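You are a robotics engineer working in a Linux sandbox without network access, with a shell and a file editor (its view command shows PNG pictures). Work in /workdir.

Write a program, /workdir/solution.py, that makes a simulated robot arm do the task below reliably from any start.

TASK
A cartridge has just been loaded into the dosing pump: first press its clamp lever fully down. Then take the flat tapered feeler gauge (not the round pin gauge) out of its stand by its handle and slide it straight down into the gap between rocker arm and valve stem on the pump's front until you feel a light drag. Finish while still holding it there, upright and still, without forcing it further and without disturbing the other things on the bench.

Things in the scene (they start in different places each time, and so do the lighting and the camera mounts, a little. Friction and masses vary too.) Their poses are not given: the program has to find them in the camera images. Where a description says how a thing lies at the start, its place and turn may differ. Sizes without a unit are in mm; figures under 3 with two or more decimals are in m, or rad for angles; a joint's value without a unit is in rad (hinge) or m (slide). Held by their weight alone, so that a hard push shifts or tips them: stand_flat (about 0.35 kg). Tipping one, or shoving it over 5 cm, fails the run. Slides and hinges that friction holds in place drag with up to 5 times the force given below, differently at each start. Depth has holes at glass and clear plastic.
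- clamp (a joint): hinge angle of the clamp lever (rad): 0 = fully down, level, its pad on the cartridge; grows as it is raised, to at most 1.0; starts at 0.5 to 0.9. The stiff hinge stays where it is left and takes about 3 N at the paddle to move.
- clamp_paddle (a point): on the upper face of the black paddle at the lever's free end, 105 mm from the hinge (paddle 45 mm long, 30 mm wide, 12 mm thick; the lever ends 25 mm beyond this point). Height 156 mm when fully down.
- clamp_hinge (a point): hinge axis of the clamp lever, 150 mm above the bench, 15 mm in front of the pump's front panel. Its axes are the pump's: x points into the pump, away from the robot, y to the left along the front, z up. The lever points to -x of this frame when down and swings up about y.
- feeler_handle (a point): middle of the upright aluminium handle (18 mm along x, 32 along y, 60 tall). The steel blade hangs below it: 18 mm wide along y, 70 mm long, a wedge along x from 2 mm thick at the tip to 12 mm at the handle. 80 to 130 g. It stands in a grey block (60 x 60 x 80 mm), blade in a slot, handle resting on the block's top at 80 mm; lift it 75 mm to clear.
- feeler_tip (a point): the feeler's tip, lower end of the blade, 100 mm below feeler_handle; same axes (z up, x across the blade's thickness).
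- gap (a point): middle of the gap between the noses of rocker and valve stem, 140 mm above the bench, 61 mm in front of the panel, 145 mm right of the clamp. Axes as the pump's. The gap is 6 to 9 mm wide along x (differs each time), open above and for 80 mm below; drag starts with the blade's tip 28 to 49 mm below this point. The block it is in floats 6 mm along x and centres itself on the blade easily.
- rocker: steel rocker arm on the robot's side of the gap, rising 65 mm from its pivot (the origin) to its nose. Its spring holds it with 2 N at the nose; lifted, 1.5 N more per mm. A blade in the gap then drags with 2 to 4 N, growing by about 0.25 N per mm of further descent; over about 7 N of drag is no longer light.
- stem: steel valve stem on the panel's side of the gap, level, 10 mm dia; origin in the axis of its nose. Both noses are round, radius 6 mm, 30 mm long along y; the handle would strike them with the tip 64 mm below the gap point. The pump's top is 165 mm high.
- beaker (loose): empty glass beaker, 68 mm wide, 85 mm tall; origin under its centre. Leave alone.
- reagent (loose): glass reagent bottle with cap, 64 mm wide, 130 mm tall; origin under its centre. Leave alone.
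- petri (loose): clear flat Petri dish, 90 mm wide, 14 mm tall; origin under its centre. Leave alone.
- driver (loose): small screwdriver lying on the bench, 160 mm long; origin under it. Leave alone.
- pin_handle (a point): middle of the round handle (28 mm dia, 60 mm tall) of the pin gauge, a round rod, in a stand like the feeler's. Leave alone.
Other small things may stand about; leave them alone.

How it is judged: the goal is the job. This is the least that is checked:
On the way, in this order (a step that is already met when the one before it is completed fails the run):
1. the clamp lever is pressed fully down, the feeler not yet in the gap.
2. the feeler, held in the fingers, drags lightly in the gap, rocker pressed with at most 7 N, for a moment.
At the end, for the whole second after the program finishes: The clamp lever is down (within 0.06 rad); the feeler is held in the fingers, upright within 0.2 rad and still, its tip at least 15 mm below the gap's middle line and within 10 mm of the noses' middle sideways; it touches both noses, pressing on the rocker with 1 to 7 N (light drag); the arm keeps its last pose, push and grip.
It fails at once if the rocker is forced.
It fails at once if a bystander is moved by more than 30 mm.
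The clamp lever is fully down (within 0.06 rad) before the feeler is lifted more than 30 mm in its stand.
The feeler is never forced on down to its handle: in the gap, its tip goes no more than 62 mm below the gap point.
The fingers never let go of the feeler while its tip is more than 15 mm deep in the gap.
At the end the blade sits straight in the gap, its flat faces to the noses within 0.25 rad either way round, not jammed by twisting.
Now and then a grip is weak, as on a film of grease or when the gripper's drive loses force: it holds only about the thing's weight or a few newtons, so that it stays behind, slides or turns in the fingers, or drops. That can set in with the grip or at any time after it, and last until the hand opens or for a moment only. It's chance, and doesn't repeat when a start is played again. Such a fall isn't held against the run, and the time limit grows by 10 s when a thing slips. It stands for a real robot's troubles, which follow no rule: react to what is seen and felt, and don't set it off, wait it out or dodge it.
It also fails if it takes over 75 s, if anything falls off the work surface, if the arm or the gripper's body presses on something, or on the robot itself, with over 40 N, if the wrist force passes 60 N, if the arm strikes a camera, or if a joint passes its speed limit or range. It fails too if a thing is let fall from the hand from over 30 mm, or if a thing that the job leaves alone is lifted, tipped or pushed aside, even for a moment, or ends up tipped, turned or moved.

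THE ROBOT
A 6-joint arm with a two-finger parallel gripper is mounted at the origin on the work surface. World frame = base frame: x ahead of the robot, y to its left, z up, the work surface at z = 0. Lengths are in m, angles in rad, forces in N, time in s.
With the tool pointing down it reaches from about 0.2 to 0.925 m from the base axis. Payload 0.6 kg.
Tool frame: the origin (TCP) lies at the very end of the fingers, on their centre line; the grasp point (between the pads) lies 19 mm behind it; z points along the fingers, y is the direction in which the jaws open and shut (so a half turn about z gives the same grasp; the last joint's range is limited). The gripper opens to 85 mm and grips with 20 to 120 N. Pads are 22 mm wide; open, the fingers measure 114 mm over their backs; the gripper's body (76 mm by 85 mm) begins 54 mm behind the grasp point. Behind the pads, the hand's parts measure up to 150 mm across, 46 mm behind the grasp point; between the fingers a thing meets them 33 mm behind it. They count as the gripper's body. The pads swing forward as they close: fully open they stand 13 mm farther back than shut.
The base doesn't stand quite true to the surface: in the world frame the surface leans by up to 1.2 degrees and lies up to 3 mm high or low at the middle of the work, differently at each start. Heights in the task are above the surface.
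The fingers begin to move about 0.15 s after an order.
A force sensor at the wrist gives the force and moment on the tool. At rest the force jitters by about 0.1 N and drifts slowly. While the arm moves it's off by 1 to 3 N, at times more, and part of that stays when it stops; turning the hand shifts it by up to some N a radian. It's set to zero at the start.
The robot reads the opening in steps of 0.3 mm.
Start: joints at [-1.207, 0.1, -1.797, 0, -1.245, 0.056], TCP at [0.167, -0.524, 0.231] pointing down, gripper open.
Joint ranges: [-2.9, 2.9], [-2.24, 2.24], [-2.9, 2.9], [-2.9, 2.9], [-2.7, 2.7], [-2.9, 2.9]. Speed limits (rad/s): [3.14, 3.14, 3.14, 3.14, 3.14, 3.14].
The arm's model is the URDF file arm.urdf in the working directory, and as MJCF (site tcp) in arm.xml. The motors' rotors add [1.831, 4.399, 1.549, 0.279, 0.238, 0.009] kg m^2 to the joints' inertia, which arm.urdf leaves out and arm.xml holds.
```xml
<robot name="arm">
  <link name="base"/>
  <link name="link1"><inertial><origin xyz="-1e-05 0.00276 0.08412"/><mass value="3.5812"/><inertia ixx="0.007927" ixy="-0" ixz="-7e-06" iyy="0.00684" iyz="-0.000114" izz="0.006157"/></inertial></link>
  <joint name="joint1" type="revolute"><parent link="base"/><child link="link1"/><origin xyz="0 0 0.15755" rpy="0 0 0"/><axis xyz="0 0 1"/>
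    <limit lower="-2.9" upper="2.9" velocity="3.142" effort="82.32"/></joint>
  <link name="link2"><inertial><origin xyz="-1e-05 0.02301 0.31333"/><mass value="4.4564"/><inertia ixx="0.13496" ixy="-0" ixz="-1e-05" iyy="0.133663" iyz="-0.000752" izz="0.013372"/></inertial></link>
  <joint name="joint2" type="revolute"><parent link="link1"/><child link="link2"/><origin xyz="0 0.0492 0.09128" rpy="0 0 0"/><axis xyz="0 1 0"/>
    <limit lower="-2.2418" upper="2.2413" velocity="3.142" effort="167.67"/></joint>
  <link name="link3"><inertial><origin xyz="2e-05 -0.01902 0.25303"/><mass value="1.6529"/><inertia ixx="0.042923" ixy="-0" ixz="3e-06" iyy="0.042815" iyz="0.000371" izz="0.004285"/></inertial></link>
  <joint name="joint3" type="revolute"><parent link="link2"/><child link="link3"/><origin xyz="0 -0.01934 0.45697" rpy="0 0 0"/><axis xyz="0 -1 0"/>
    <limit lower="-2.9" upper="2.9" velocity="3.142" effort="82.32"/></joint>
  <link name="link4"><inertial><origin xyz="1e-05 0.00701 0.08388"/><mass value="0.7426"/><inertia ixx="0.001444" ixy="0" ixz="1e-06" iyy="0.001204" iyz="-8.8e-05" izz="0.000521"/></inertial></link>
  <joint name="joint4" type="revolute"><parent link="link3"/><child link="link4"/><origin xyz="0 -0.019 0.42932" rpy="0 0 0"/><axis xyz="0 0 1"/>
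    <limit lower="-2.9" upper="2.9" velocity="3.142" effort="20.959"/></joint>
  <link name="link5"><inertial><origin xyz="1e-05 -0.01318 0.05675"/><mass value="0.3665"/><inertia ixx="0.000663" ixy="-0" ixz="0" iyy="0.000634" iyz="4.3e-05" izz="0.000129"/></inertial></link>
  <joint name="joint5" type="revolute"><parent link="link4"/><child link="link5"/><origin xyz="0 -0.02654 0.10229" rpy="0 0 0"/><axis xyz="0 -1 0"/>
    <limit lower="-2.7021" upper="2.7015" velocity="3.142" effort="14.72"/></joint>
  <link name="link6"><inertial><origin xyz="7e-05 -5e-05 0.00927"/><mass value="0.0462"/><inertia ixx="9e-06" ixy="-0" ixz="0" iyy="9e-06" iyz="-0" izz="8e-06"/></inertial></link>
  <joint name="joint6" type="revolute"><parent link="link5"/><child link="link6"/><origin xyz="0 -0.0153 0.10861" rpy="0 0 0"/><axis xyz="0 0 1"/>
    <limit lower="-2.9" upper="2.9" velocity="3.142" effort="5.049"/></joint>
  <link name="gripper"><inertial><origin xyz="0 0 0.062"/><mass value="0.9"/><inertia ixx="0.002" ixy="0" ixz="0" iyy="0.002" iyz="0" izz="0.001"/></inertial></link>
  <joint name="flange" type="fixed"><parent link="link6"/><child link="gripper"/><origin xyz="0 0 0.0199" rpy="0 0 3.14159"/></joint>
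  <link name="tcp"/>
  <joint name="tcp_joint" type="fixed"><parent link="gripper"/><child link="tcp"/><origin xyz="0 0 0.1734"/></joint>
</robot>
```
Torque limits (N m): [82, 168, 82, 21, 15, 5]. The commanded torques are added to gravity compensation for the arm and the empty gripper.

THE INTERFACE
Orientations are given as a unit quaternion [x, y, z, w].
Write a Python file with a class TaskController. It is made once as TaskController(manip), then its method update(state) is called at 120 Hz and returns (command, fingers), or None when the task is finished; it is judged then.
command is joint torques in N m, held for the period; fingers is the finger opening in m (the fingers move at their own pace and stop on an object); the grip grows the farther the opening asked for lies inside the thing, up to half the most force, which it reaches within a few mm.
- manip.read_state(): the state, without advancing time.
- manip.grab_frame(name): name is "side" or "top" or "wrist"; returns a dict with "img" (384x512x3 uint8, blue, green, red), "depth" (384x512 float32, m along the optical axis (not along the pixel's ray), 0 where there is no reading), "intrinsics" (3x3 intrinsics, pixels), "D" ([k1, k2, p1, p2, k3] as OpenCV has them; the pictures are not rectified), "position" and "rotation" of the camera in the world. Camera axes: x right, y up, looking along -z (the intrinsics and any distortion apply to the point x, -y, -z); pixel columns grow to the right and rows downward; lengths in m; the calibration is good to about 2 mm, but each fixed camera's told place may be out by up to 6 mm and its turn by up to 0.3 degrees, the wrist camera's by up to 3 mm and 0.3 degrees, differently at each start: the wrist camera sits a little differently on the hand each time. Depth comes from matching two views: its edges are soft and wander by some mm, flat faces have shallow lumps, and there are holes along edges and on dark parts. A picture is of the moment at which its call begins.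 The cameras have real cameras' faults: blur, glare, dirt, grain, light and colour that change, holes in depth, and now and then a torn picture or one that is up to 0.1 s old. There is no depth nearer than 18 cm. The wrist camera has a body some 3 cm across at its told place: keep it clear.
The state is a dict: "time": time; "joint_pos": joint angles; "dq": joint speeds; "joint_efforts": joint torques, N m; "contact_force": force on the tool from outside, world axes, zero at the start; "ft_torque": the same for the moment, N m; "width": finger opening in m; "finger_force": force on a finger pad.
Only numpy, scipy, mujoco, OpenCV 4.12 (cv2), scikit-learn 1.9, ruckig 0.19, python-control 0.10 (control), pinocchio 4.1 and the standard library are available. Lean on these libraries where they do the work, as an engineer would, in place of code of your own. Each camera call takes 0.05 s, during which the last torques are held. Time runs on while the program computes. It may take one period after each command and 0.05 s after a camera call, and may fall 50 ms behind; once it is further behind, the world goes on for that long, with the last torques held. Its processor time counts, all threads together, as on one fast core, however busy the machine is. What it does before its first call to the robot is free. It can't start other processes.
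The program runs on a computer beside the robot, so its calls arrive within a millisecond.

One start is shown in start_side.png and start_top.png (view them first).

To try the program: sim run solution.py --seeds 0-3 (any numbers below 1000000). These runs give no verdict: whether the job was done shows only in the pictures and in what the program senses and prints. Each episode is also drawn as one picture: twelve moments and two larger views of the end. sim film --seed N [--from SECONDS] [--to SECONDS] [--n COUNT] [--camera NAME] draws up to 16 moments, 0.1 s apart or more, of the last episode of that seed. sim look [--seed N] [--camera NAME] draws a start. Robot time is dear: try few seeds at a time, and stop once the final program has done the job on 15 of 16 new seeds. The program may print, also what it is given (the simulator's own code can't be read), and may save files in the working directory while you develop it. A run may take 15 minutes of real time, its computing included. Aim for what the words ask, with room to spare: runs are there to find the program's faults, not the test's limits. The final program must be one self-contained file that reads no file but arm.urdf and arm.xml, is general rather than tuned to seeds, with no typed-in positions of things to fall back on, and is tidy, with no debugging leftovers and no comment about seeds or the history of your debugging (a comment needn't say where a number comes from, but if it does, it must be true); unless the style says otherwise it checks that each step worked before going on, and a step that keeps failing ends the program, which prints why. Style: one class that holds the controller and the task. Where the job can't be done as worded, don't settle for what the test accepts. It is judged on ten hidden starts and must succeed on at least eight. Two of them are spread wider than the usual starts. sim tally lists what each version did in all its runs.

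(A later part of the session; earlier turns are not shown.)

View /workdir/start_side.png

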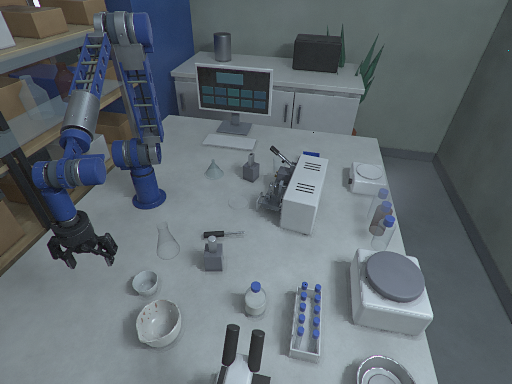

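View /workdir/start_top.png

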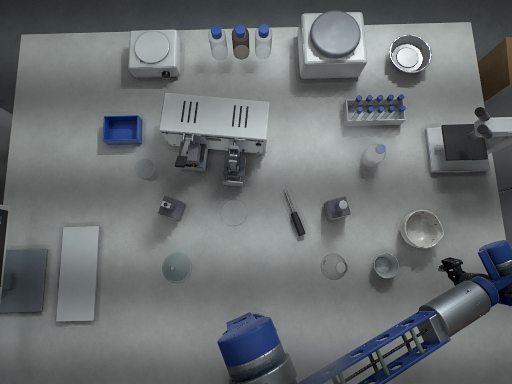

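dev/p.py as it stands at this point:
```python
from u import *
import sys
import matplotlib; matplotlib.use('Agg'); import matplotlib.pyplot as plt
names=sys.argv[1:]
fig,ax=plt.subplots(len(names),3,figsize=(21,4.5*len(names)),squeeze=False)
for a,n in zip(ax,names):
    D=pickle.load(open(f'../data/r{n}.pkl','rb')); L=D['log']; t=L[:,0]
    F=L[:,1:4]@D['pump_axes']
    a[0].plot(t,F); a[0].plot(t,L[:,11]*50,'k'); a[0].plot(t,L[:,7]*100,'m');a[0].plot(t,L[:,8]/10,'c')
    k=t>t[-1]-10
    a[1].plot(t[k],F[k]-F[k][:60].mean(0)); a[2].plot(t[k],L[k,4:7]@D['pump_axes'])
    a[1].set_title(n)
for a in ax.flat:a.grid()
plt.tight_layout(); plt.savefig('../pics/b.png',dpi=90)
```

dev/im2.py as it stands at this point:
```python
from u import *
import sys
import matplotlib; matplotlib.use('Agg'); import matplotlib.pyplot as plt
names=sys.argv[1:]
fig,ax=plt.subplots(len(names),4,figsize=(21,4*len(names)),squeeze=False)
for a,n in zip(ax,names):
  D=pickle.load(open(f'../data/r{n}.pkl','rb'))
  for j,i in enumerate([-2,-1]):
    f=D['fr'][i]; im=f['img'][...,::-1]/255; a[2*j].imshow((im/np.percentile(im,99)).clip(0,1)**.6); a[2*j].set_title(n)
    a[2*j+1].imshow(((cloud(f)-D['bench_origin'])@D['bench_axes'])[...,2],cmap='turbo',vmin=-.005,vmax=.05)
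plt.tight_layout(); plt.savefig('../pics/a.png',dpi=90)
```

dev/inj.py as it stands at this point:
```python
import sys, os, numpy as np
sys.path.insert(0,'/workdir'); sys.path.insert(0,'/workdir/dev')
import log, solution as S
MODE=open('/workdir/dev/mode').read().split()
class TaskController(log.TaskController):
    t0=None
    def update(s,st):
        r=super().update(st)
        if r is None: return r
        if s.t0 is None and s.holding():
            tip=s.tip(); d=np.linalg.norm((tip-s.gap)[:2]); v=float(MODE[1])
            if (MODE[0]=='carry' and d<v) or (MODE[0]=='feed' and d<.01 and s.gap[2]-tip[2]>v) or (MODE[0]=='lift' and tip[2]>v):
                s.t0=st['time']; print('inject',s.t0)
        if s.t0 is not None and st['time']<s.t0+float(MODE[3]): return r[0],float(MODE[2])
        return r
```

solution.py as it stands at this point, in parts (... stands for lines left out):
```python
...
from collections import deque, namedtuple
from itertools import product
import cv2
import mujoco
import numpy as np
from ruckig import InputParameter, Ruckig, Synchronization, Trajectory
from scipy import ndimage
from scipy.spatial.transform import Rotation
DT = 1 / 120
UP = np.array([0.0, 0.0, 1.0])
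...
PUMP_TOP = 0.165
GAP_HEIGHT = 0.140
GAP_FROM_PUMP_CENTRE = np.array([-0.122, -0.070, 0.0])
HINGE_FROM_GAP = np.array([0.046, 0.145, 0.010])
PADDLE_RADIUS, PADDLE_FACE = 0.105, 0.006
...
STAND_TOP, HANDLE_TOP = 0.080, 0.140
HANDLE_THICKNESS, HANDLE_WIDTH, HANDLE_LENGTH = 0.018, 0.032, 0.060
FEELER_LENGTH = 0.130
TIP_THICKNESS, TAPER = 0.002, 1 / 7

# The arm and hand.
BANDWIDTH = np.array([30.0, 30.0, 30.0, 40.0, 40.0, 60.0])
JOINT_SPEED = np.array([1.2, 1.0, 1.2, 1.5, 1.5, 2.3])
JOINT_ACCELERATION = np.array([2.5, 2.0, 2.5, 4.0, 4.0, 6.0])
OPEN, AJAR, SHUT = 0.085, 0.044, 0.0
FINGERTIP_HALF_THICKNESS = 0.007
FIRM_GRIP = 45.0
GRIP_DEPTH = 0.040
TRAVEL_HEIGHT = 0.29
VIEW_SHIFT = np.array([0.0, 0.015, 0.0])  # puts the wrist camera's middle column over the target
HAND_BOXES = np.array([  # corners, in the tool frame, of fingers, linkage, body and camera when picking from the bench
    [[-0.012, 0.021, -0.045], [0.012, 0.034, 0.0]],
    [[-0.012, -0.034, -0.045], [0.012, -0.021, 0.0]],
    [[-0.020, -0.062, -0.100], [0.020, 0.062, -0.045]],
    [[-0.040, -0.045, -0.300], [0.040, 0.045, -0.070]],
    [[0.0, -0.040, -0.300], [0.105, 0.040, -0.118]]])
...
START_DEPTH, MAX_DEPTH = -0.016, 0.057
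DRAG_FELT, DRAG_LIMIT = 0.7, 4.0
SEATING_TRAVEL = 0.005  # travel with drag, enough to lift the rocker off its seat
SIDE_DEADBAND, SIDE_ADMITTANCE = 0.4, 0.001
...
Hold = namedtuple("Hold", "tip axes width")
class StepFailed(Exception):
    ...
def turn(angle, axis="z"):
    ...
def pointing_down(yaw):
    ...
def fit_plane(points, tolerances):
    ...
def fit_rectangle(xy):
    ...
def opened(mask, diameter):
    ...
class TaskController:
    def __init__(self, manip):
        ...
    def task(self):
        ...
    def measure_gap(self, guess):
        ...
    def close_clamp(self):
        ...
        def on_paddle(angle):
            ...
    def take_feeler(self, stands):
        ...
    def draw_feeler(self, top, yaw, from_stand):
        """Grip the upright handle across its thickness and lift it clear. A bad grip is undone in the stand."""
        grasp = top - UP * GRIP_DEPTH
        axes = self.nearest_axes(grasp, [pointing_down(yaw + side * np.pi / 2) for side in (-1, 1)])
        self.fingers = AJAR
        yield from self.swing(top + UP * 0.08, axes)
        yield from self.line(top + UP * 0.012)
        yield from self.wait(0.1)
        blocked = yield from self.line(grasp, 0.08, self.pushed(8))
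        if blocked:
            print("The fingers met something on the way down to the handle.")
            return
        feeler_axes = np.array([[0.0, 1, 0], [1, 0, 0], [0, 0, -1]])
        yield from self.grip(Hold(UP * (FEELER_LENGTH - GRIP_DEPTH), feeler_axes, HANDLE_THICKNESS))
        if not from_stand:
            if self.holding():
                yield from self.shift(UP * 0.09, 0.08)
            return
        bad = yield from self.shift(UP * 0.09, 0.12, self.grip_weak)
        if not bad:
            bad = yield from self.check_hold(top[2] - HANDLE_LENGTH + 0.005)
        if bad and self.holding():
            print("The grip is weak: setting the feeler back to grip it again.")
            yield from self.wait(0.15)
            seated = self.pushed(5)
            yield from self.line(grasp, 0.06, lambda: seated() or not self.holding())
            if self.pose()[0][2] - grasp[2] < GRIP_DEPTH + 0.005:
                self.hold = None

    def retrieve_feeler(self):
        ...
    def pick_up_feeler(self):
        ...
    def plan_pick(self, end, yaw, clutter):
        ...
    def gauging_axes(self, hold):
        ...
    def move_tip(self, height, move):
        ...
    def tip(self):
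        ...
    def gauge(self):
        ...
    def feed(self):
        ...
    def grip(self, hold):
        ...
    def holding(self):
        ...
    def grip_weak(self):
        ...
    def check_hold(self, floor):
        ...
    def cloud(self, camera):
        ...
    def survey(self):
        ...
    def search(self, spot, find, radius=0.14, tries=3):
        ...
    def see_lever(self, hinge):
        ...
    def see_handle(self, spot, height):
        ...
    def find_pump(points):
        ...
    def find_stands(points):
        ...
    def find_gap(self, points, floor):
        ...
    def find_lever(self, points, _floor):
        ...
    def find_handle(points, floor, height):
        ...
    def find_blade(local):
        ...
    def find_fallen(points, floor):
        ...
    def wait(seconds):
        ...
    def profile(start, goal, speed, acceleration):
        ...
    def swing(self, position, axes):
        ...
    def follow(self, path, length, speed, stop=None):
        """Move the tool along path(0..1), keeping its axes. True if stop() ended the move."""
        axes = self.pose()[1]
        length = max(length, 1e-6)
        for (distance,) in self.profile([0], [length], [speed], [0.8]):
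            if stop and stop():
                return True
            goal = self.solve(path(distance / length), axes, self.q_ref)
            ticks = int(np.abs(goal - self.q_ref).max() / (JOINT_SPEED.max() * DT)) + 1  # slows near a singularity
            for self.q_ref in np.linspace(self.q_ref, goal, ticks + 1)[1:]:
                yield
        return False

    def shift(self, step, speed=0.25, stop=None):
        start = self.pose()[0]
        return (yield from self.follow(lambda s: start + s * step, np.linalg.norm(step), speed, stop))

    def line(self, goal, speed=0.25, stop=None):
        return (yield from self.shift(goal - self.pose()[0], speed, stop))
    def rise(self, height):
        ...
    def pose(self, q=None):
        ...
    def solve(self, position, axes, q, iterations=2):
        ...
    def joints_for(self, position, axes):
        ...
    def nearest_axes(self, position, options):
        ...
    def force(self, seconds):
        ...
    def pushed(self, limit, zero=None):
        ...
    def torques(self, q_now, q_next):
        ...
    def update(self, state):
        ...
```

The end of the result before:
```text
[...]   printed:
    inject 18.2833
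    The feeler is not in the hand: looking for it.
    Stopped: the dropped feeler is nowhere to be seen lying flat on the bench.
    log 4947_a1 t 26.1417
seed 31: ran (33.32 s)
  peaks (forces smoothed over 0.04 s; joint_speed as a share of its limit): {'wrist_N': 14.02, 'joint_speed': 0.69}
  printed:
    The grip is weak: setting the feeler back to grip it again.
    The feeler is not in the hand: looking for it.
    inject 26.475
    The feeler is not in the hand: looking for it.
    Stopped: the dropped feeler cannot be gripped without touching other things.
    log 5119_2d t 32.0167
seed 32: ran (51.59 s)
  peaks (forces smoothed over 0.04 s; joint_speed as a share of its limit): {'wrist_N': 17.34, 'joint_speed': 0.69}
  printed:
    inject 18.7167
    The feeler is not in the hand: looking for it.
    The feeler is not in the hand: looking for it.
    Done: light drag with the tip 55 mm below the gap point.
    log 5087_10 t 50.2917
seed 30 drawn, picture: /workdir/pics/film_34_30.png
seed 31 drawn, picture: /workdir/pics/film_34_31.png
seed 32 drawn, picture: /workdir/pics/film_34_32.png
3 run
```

```bash
cd /workdir/dev; python3 p.py 5087_10 5119_2d; python3 im2.py 4947_a1 5119_2d
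```

View /workdir/pics/b.png

View /workdir/pics/a.png

View /workdir/pics/film_34_30.png

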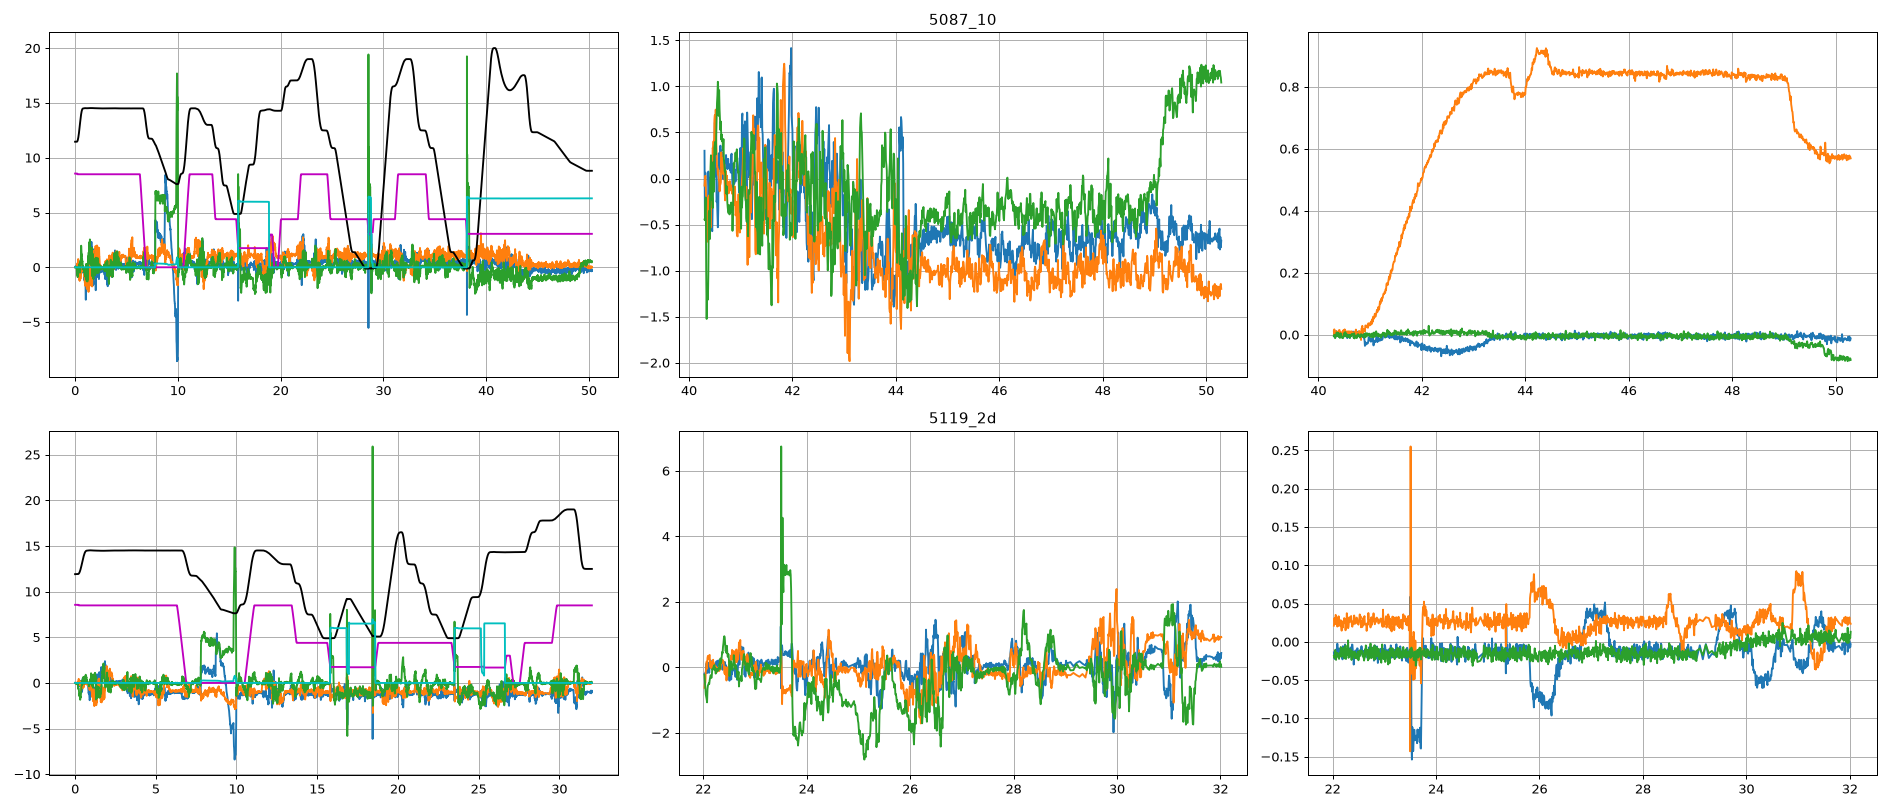

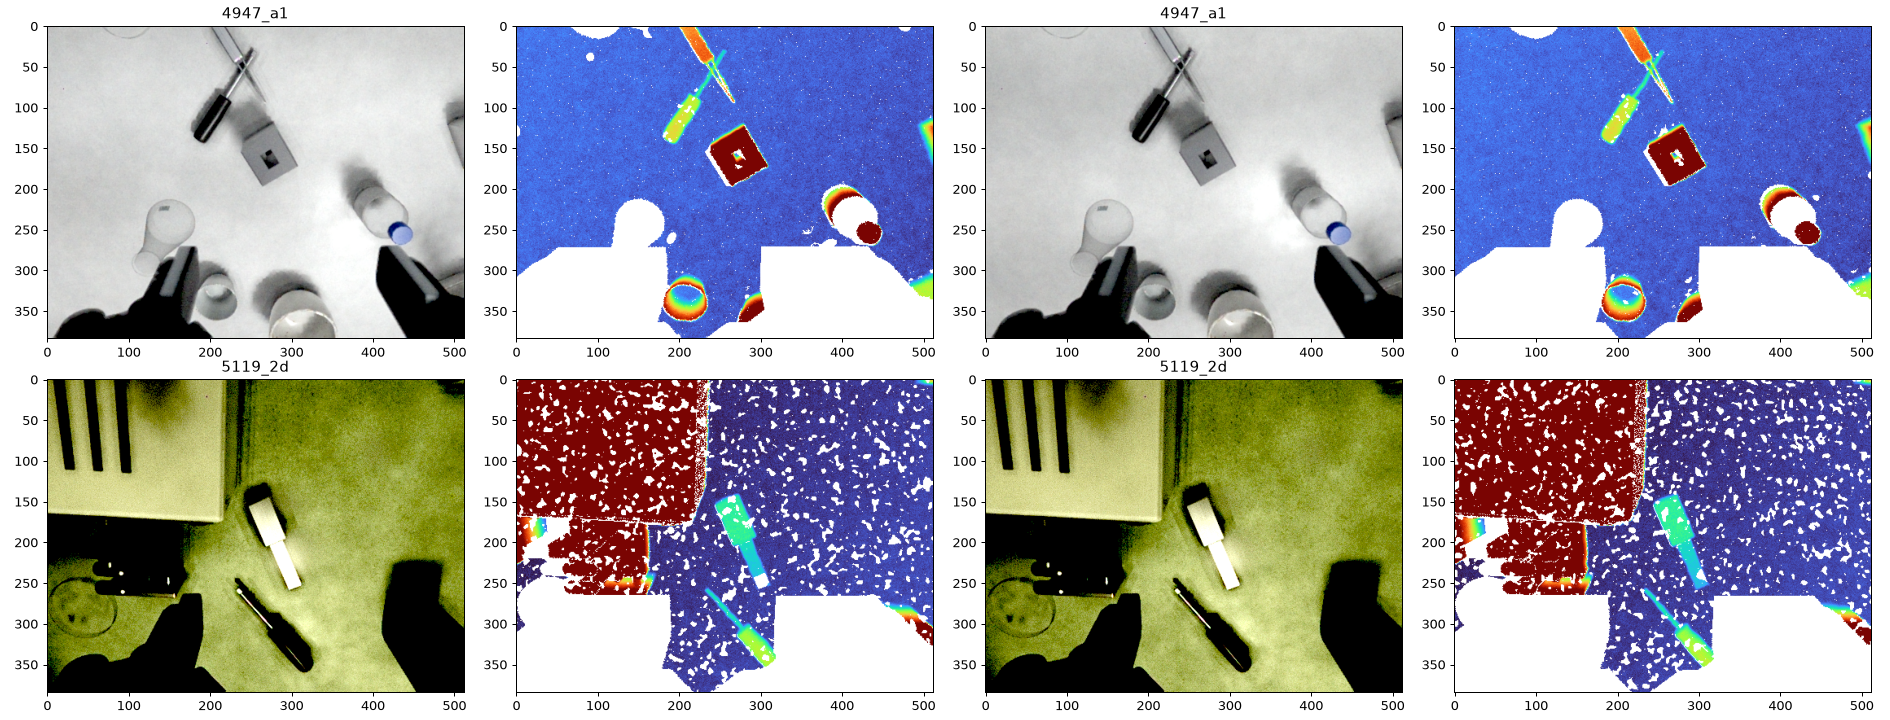

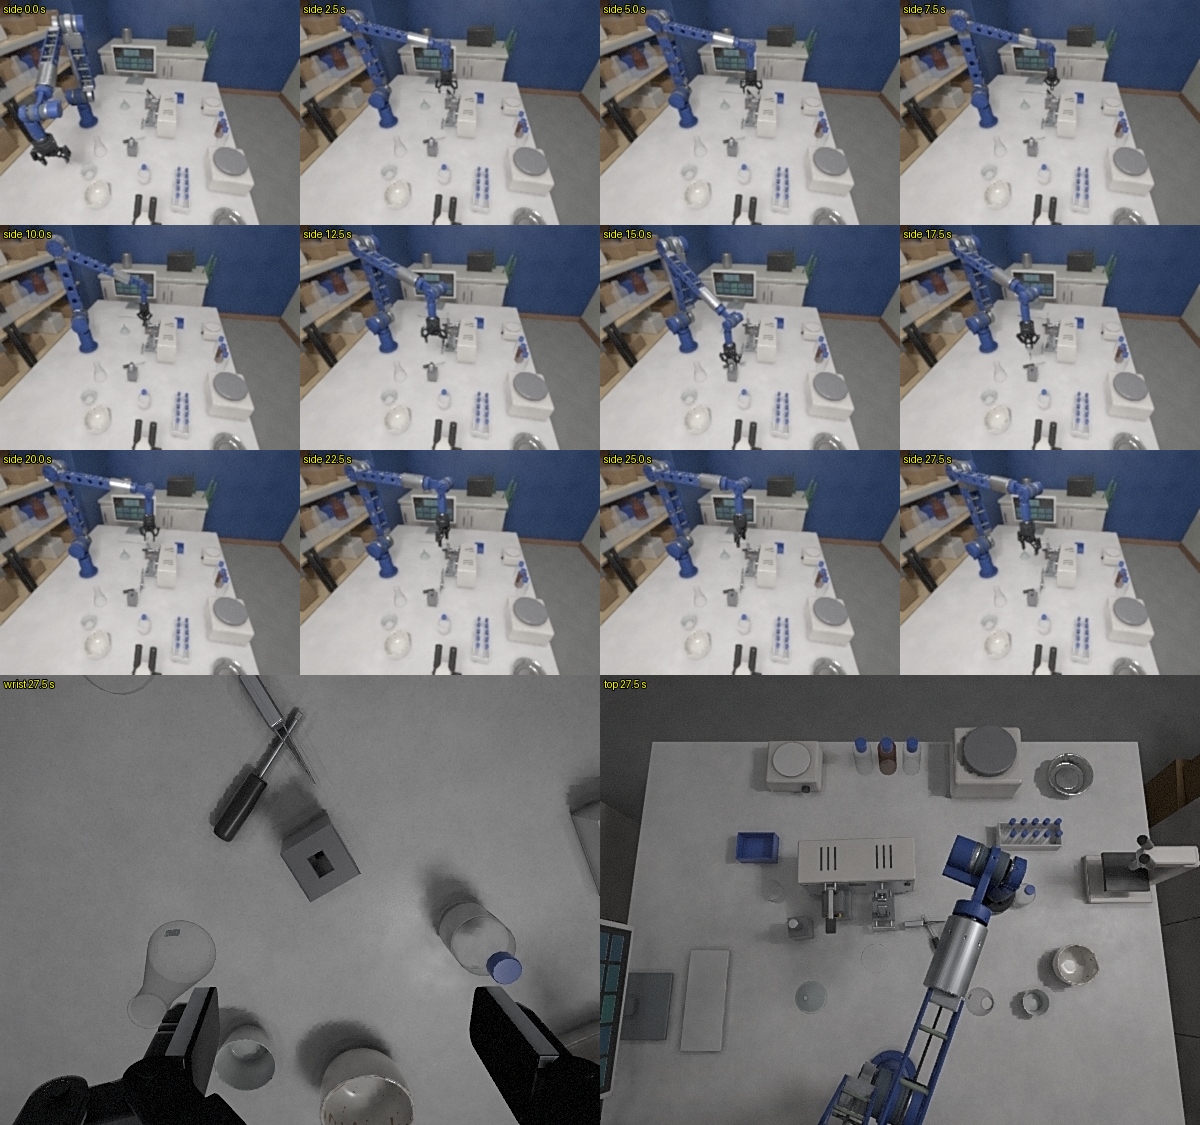

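```bash
cd /workdir/dev; python3 - <<'E'
import pickle,numpy as np
np.set_printoptions(precision=4,suppress=True,linewidth=200)
L=pickle.load(open('../data/r5087_10.pkl','rb'))['log']
for a,b in((28.4,28.9),(38.05,38.4)):
  k=(L[:,0]>a)&(L[:,0]<b); print(L[k][::2][:,[0,1,2,3,7,8,11]])
L=pickle.load(open('../data/r5119_2d.pkl','rb'))['log']
for a,b in((16.7,17.1),(25.0,25.4)):
  k=(L[:,0]>a)&(L[:,0]<b); print(L[k][::2][:,[0,1,2,3,7,8,11]])
E
```

```text
[[28.4083  0.3674  1.1187  0.1461  0.0439  0.     -0.0024]
 [28.425   0.3483  1.1028  0.1058  0.0439  0.     -0.0024]
 [28.4417  0.393   1.1968  0.0796  0.0439  0.     -0.0024]
 [28.4583  0.4429  1.0672  0.0734  0.0436  0.     -0.0024]
 [28.475   0.4605  0.9991  0.0052  0.0417  0.     -0.0024]
 [28.4917  0.3986  0.9953  0.0964  0.0394  0.     -0.0024]
 [28.5083  0.4131  1.055  -0.0022  0.0369  0.     -0.0024]
 [28.525   0.4546  0.9172  0.0448  0.0343  0.     -0.0024]
 [28.5417  0.8274  1.7464  2.272   0.0321  3.1556 -0.0024]
 [28.5583  2.3355 -0.1032  3.1728  0.0305 63.2238 -0.002 ]
 [28.575   1.0077  2.1479 10.9818  0.0305 64.5207 -0.0021]
 [28.5917  0.9295  1.1543  7.1697  0.0305 63.878  -0.0021]
 [28.6083  0.3911  1.8299  7.788   0.0305 63.9273 -0.0021]
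 [28.625   0.5585  1.3365  7.1852  0.0305 63.9001 -0.0021]
 [28.6417  0.3087  1.5562  7.4427  0.0305 63.9078 -0.0021]
 [28.6583  0.4199  1.447   7.4087  0.0305 63.9064 -0.0021]
 [28.675   0.4613  1.4661  7.4415  0.0305 63.9047 -0.0021]
 [28.6917  0.4159  1.483   7.4486  0.0305 63.9067 -0.0021]
 [28.7083  0.4148  1.5403  7.2791  0.0305 63.9053 -0.0021]
 [28.725   0.5181  1.4516  7.3378  0.0305 63.9061 -0.0021]
 [28.7417  1.2902  1.1413  5.5405  0.0305 63.8453 -0.0021]
 [28.7583  1.688   0.8462  3.6078  0.0305 63.6161 -0.0021]
 [28.775   1.3669  0.7541  0.4138  0.0305 63.2456 -0.0021]
 [28.7917  0.3164  1.2307 -1.8738  0.0305 63.0209 -0.002 ]
 [28.8083 -0.3214  1.3758 -1.6411  0.0315 26.5219 -0.0018]
 [28.825   1.3211  0.837   2.1367  0.0315 20.3697 -0.0017]
 [28.8417  1.6634  1.3158 -2.3704  0.0318  9.9431 -0.002 ]
 [28.8583 -2.0012  1.7987 -0.7077  0.0318  5.8668 -0.002 ]
 [28.875   1.2812  1.4413 -0.3823  0.0318  5.0665 -0.0019]
 [28.8917  0.5664  0.7753  0.0839  0.0318  4.5775 -0.0019]]
[[38.0583  0.5576  1.0223  0.098   0.0417  0.     -0.0024]
 [38.075   0.5241  0.9902 -0.0291  0.0394  0.     -0.0024]
 [38.0917  0.6486  0.972   0.0574  0.0369  0.     -0.0024]
 [38.1083  0.5563  0.9983  0.1023  0.0343  0.     -0.0024]
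 [38.125   4.4235  0.7447  0.3217  0.0321  2.2617 -0.0024]
 [38.1417  2.055  -0.4752  3.3247  0.0305 63.1013 -0.002 ]
 [38.1583  1.0872  1.6561 10.311   0.0305 64.3428 -0.0021]
 [38.175   1.0769  1.0512  7.0192  0.0305 63.8226 -0.0021]
 [38.1917  0.7362  1.5543  7.7307  0.0305 63.8636 -0.0021]
 [38.2083  0.7751  1.2057  7.1452  0.0305 63.8376 -0.0021]
 [38.225   0.795   1.3402  7.3897  0.0305 63.8463 -0.0021]
 [38.2417  0.771   1.4226  7.1199  0.0305 63.8444 -0.0021]
 [38.2583  0.6804  1.3138  7.2294  0.0305 63.8437 -0.0021]
 [38.275   0.6623  1.2487  7.3359  0.0305 63.8455 -0.0021]
 [38.2917  0.8827  1.2795  7.2767  0.0305 63.8437 -0.002 ]
 [38.3083  0.7797  1.3357  7.3495  0.0305 63.8457 -0.0021]
 [38.325   0.8236  1.2952  7.0855  0.0305 63.8398 -0.0021]
 [38.3417  1.6253  0.9183  4.977   0.0305 63.6403 -0.0021]
 [38.3583  1.5821  0.7631  1.3698  0.0305 63.0928 -0.0021]
 [38.375   0.5209  1.2594 -1.3016  0.0305 62.8397 -0.002 ]
 [38.3917  0.3097  1.3039 -1.8905  0.0305 62.8335 -0.0018]]
[[16.7083 -0.134  -1.1091 -1.2247  0.0175 59.9945  0.1713]
 [16.725  -0.4822 -1.3442 -1.2929  0.0175 59.9946  0.1734]
 [16.7417 -0.7959 -1.503  -0.9899  0.0175 59.9945  0.1753]
 [16.7583 -0.8758 -1.3968 -0.9535  0.0175 59.9944  0.1773]
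 [16.775  -0.8102 -1.2539 -1.0571  0.0175 59.9945  0.1791]
 [16.7917 -0.907  -1.2482 -0.8624  0.0175 59.9945  0.1807]
 [16.8083 -0.9708 -1.2338 -0.5631  0.0175 59.9945  0.1823]
 [16.825  -0.6942 -1.1393  0.0588  0.0175 42.5992  0.1837]
 [16.8417  0.9781 -3.1401  8.0048  0.0178 24.4324  0.1841]
 [16.8583 -1.2287 -0.9995 -5.3591  0.0178 16.3926  0.1832]
 [16.875  -3.7962  0.4882 -3.5763  0.0178 12.88    0.1833]
 [16.8917 -0.3599 -1.9733  0.2869  0.0178 11.3205  0.1837]
 [16.9083 -1.2298 -1.3178 -0.7477  0.0178 10.6241  0.1838]
 [16.925  -1.5569 -0.9256 -1.4607  0.0178 10.2843  0.1838]
 [16.9417 -1.3136 -0.8551 -0.9861  0.0178 10.1131  0.1838]
 [16.9583 -1.2865 -0.9516 -0.7451  0.0178  9.9021  0.1838]
 [16.975  -1.1483 -1.0789 -2.0574  0.0172 66.0953  0.1838]
 [16.9917 -1.5569 -0.7909 -1.5541  0.0172 64.977   0.1837]
 [17.0083 -1.38   -0.9364 -1.0323  0.0172 64.9797  0.1838]
 [17.025  -1.317  -0.9775 -1.0173  0.0172 64.9813  0.1838]
 [17.0417 -1.4308 -0.8426 -1.0767  0.0172 64.9828  0.1838]
 [17.0583 -1.2701 -0.9742 -0.6441  0.0172 64.9886  0.1836]
 [17.075  -0.8676 -0.7403 -0.5019  0.0172 64.9924  0.1831]
 [17.0917 -1.0574 -0.9874 -0.7972  0.0172 64.9924  0.1826]]
[[25.0083 -1.315  -1.0895 -1.884   0.0175 59.7561  0.1887]
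 [25.025  -1.1681 -1.2137 -1.9573  0.0175 59.7564  0.1892]
 [25.0417 -1.1467 -1.4999 -2.3085  0.0175 59.7564  0.19  ]
 [25.0583 -1.4944 -1.4368 -2.2764  0.0175 59.7558  0.191 ]
 [25.075  -1.5101 -1.2903 -2.3825  0.0175 59.7567  0.1922]
 [25.0917 -1.3736 -1.3103 -2.265   0.0175 59.7345  0.1936]
 [25.1083 -1.2843 -1.0934 -2.7428  0.0175 59.7343  0.1952]
 [25.125  -0.9803 -1.042  -2.6709  0.0175 59.7345  0.197 ]
 [25.1417 -0.9189 -1.0335 -2.7737  0.0175 59.7346  0.1991]
 [25.1583 -0.9179 -1.2528 -2.3505  0.0178 31.7804  0.2013]
 [25.175  -1.3311 -0.9748 -2.2489  0.0178 18.5188  0.2038]
 [25.1917 -1.5172 -1.0359 -2.2462  0.0178 14.0039  0.2065]
 [25.2083 -1.928  -0.8368 -2.2073  0.0178 12.1691  0.2094]
 [25.225  -1.6723 -0.8809 -2.1297  0.0178 11.2816  0.2126]
 [25.2417 -2.135  -1.1497 -1.5376  0.0178 10.7987  0.2159]
 [25.2583 -1.4613 -0.4908 -1.4504  0.0178 10.538   0.2195]
 [25.275  -1.5504 -0.7405 -1.4547  0.0178 10.3983  0.2232]
 [25.2917 -1.3043 -1.0128 -1.5471  0.0178 10.2792  0.2269]
 [25.3083 -1.1953 -1.0683 -0.939   0.0178  9.7079  0.2307]
 [25.325  -1.5067 -1.0635 -1.3716  0.0178  8.912   0.2346]
 [25.3417 -1.5105 -1.0216 -1.34    0.0178  7.9811  0.2386]
 [25.3583 -2.1634 -0.5668 -2.2318  0.0169 65.2111  0.2424]
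 [25.375  -2.1217 -0.5462 -2.1821  0.0169 65.2185  0.2462]
 [25.3917 -2.2455 -1.041  -2.3124  0.0169 65.2244  0.25  ]]
```

```bash
cd /workdir; python3 - <<'E'
s=open('solution.py').read()
def r(a,b):
    global s
    assert s.count(a)==1,a
    s=s.replace(a,b)
r("""            if stop and stop():
                return True
""","""            if stop and stop():
                yield from self.brake()
                return True
""")
r("""    def shift(self, step""","""    def brake(self):
        for rate in np.linspace(self.dq_ref, 0, int(np.abs(self.dq_ref).max() / (BRAKING * DT)) + 2)[1:]:
            self.q_ref = self.q_ref + rate * DT
            yield

    def shift(self, step""")
r("OPEN, AJAR","BRAKING = 7.0\nOPEN, AJAR")
r("self.line(grasp, 0.06, lambda","self.line(grasp, 0.03, lambda")
open('solution.py','w').write(s)
E
echo "feed -0.012 0.021 0.3" > dev/mode; sim run dev/inj.py --seeds 40-41; echo "carry 0.1 0.0185 0.04" > dev/mode; sim run dev/inj.py --seeds 42-43
```

```text
seed 40: ran (36.08 s)
  peaks (forces smoothed over 0.04 s; joint_speed as a share of its limit): {'wrist_N': 18.98, 'joint_speed': 0.69}
  printed:
    inject 20.6833
    The feeler is not in the hand: looking for it.
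    Done: light drag with the tip 54 mm below the gap point.
    log 5448_4f t 34.775
seed 41: ran (35.63 s)
  peaks (forces smoothed over 0.04 s; joint_speed as a share of its limit): {'wrist_N': 15.45, 'joint_speed': 0.69}
  printed:
    inject 21.0583
    The feeler is not in the hand: looking for it.
    Done: light drag with the tip 41 mm below the gap point.
    log 6386_ae t 34.3333
seed 40 drawn, picture: /workdir/pics/film_36_40.png
seed 41 drawn, picture: /workdir/pics/film_36_41.png
2 run
seed 42: ran (25.89 s)
  peaks (forces smoothed over 0.04 s; joint_speed as a share of its limit): {'wrist_N': 17.15, 'joint_speed': 0.69}
  printed:
    inject 17.775
    Done: light drag with the tip 48 mm below the gap point.
    log 4931_b4 t 24.5917
seed 43: ran (32.22 s)
  peaks (forces smoothed over 0.04 s; joint_speed as a share of its limit): {'wrist_N': 14.75, 'joint_speed': 0.69}
  printed:
    The grip is weak: setting the feeler back to grip it again.
    The feeler is not in the hand: looking for it.
    inject 24.1083
    The feeler's tip has moved 8 mm in the fingers.
    Done: light drag with the tip 39 mm below the gap point.
    log 5069_6d t 30.925
seed 42 drawn, picture: /workdir/pics/film_38_42.png
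seed 43 drawn, picture: /workdir/pics/film_38_43.png
2 run
```

```bash
cd /workdir; sim film --seed 40 --from 20.5 --to 35 --n 16 --camera wrist; cd dev; python3 p.py 5448_4f 6386_ae 4931_b4 5069_6d
```

View /workdir/pics/b.png

View /workdir/pics/part_2_40.png

```text
picture: /workdir/pics/part_2_40.png
```

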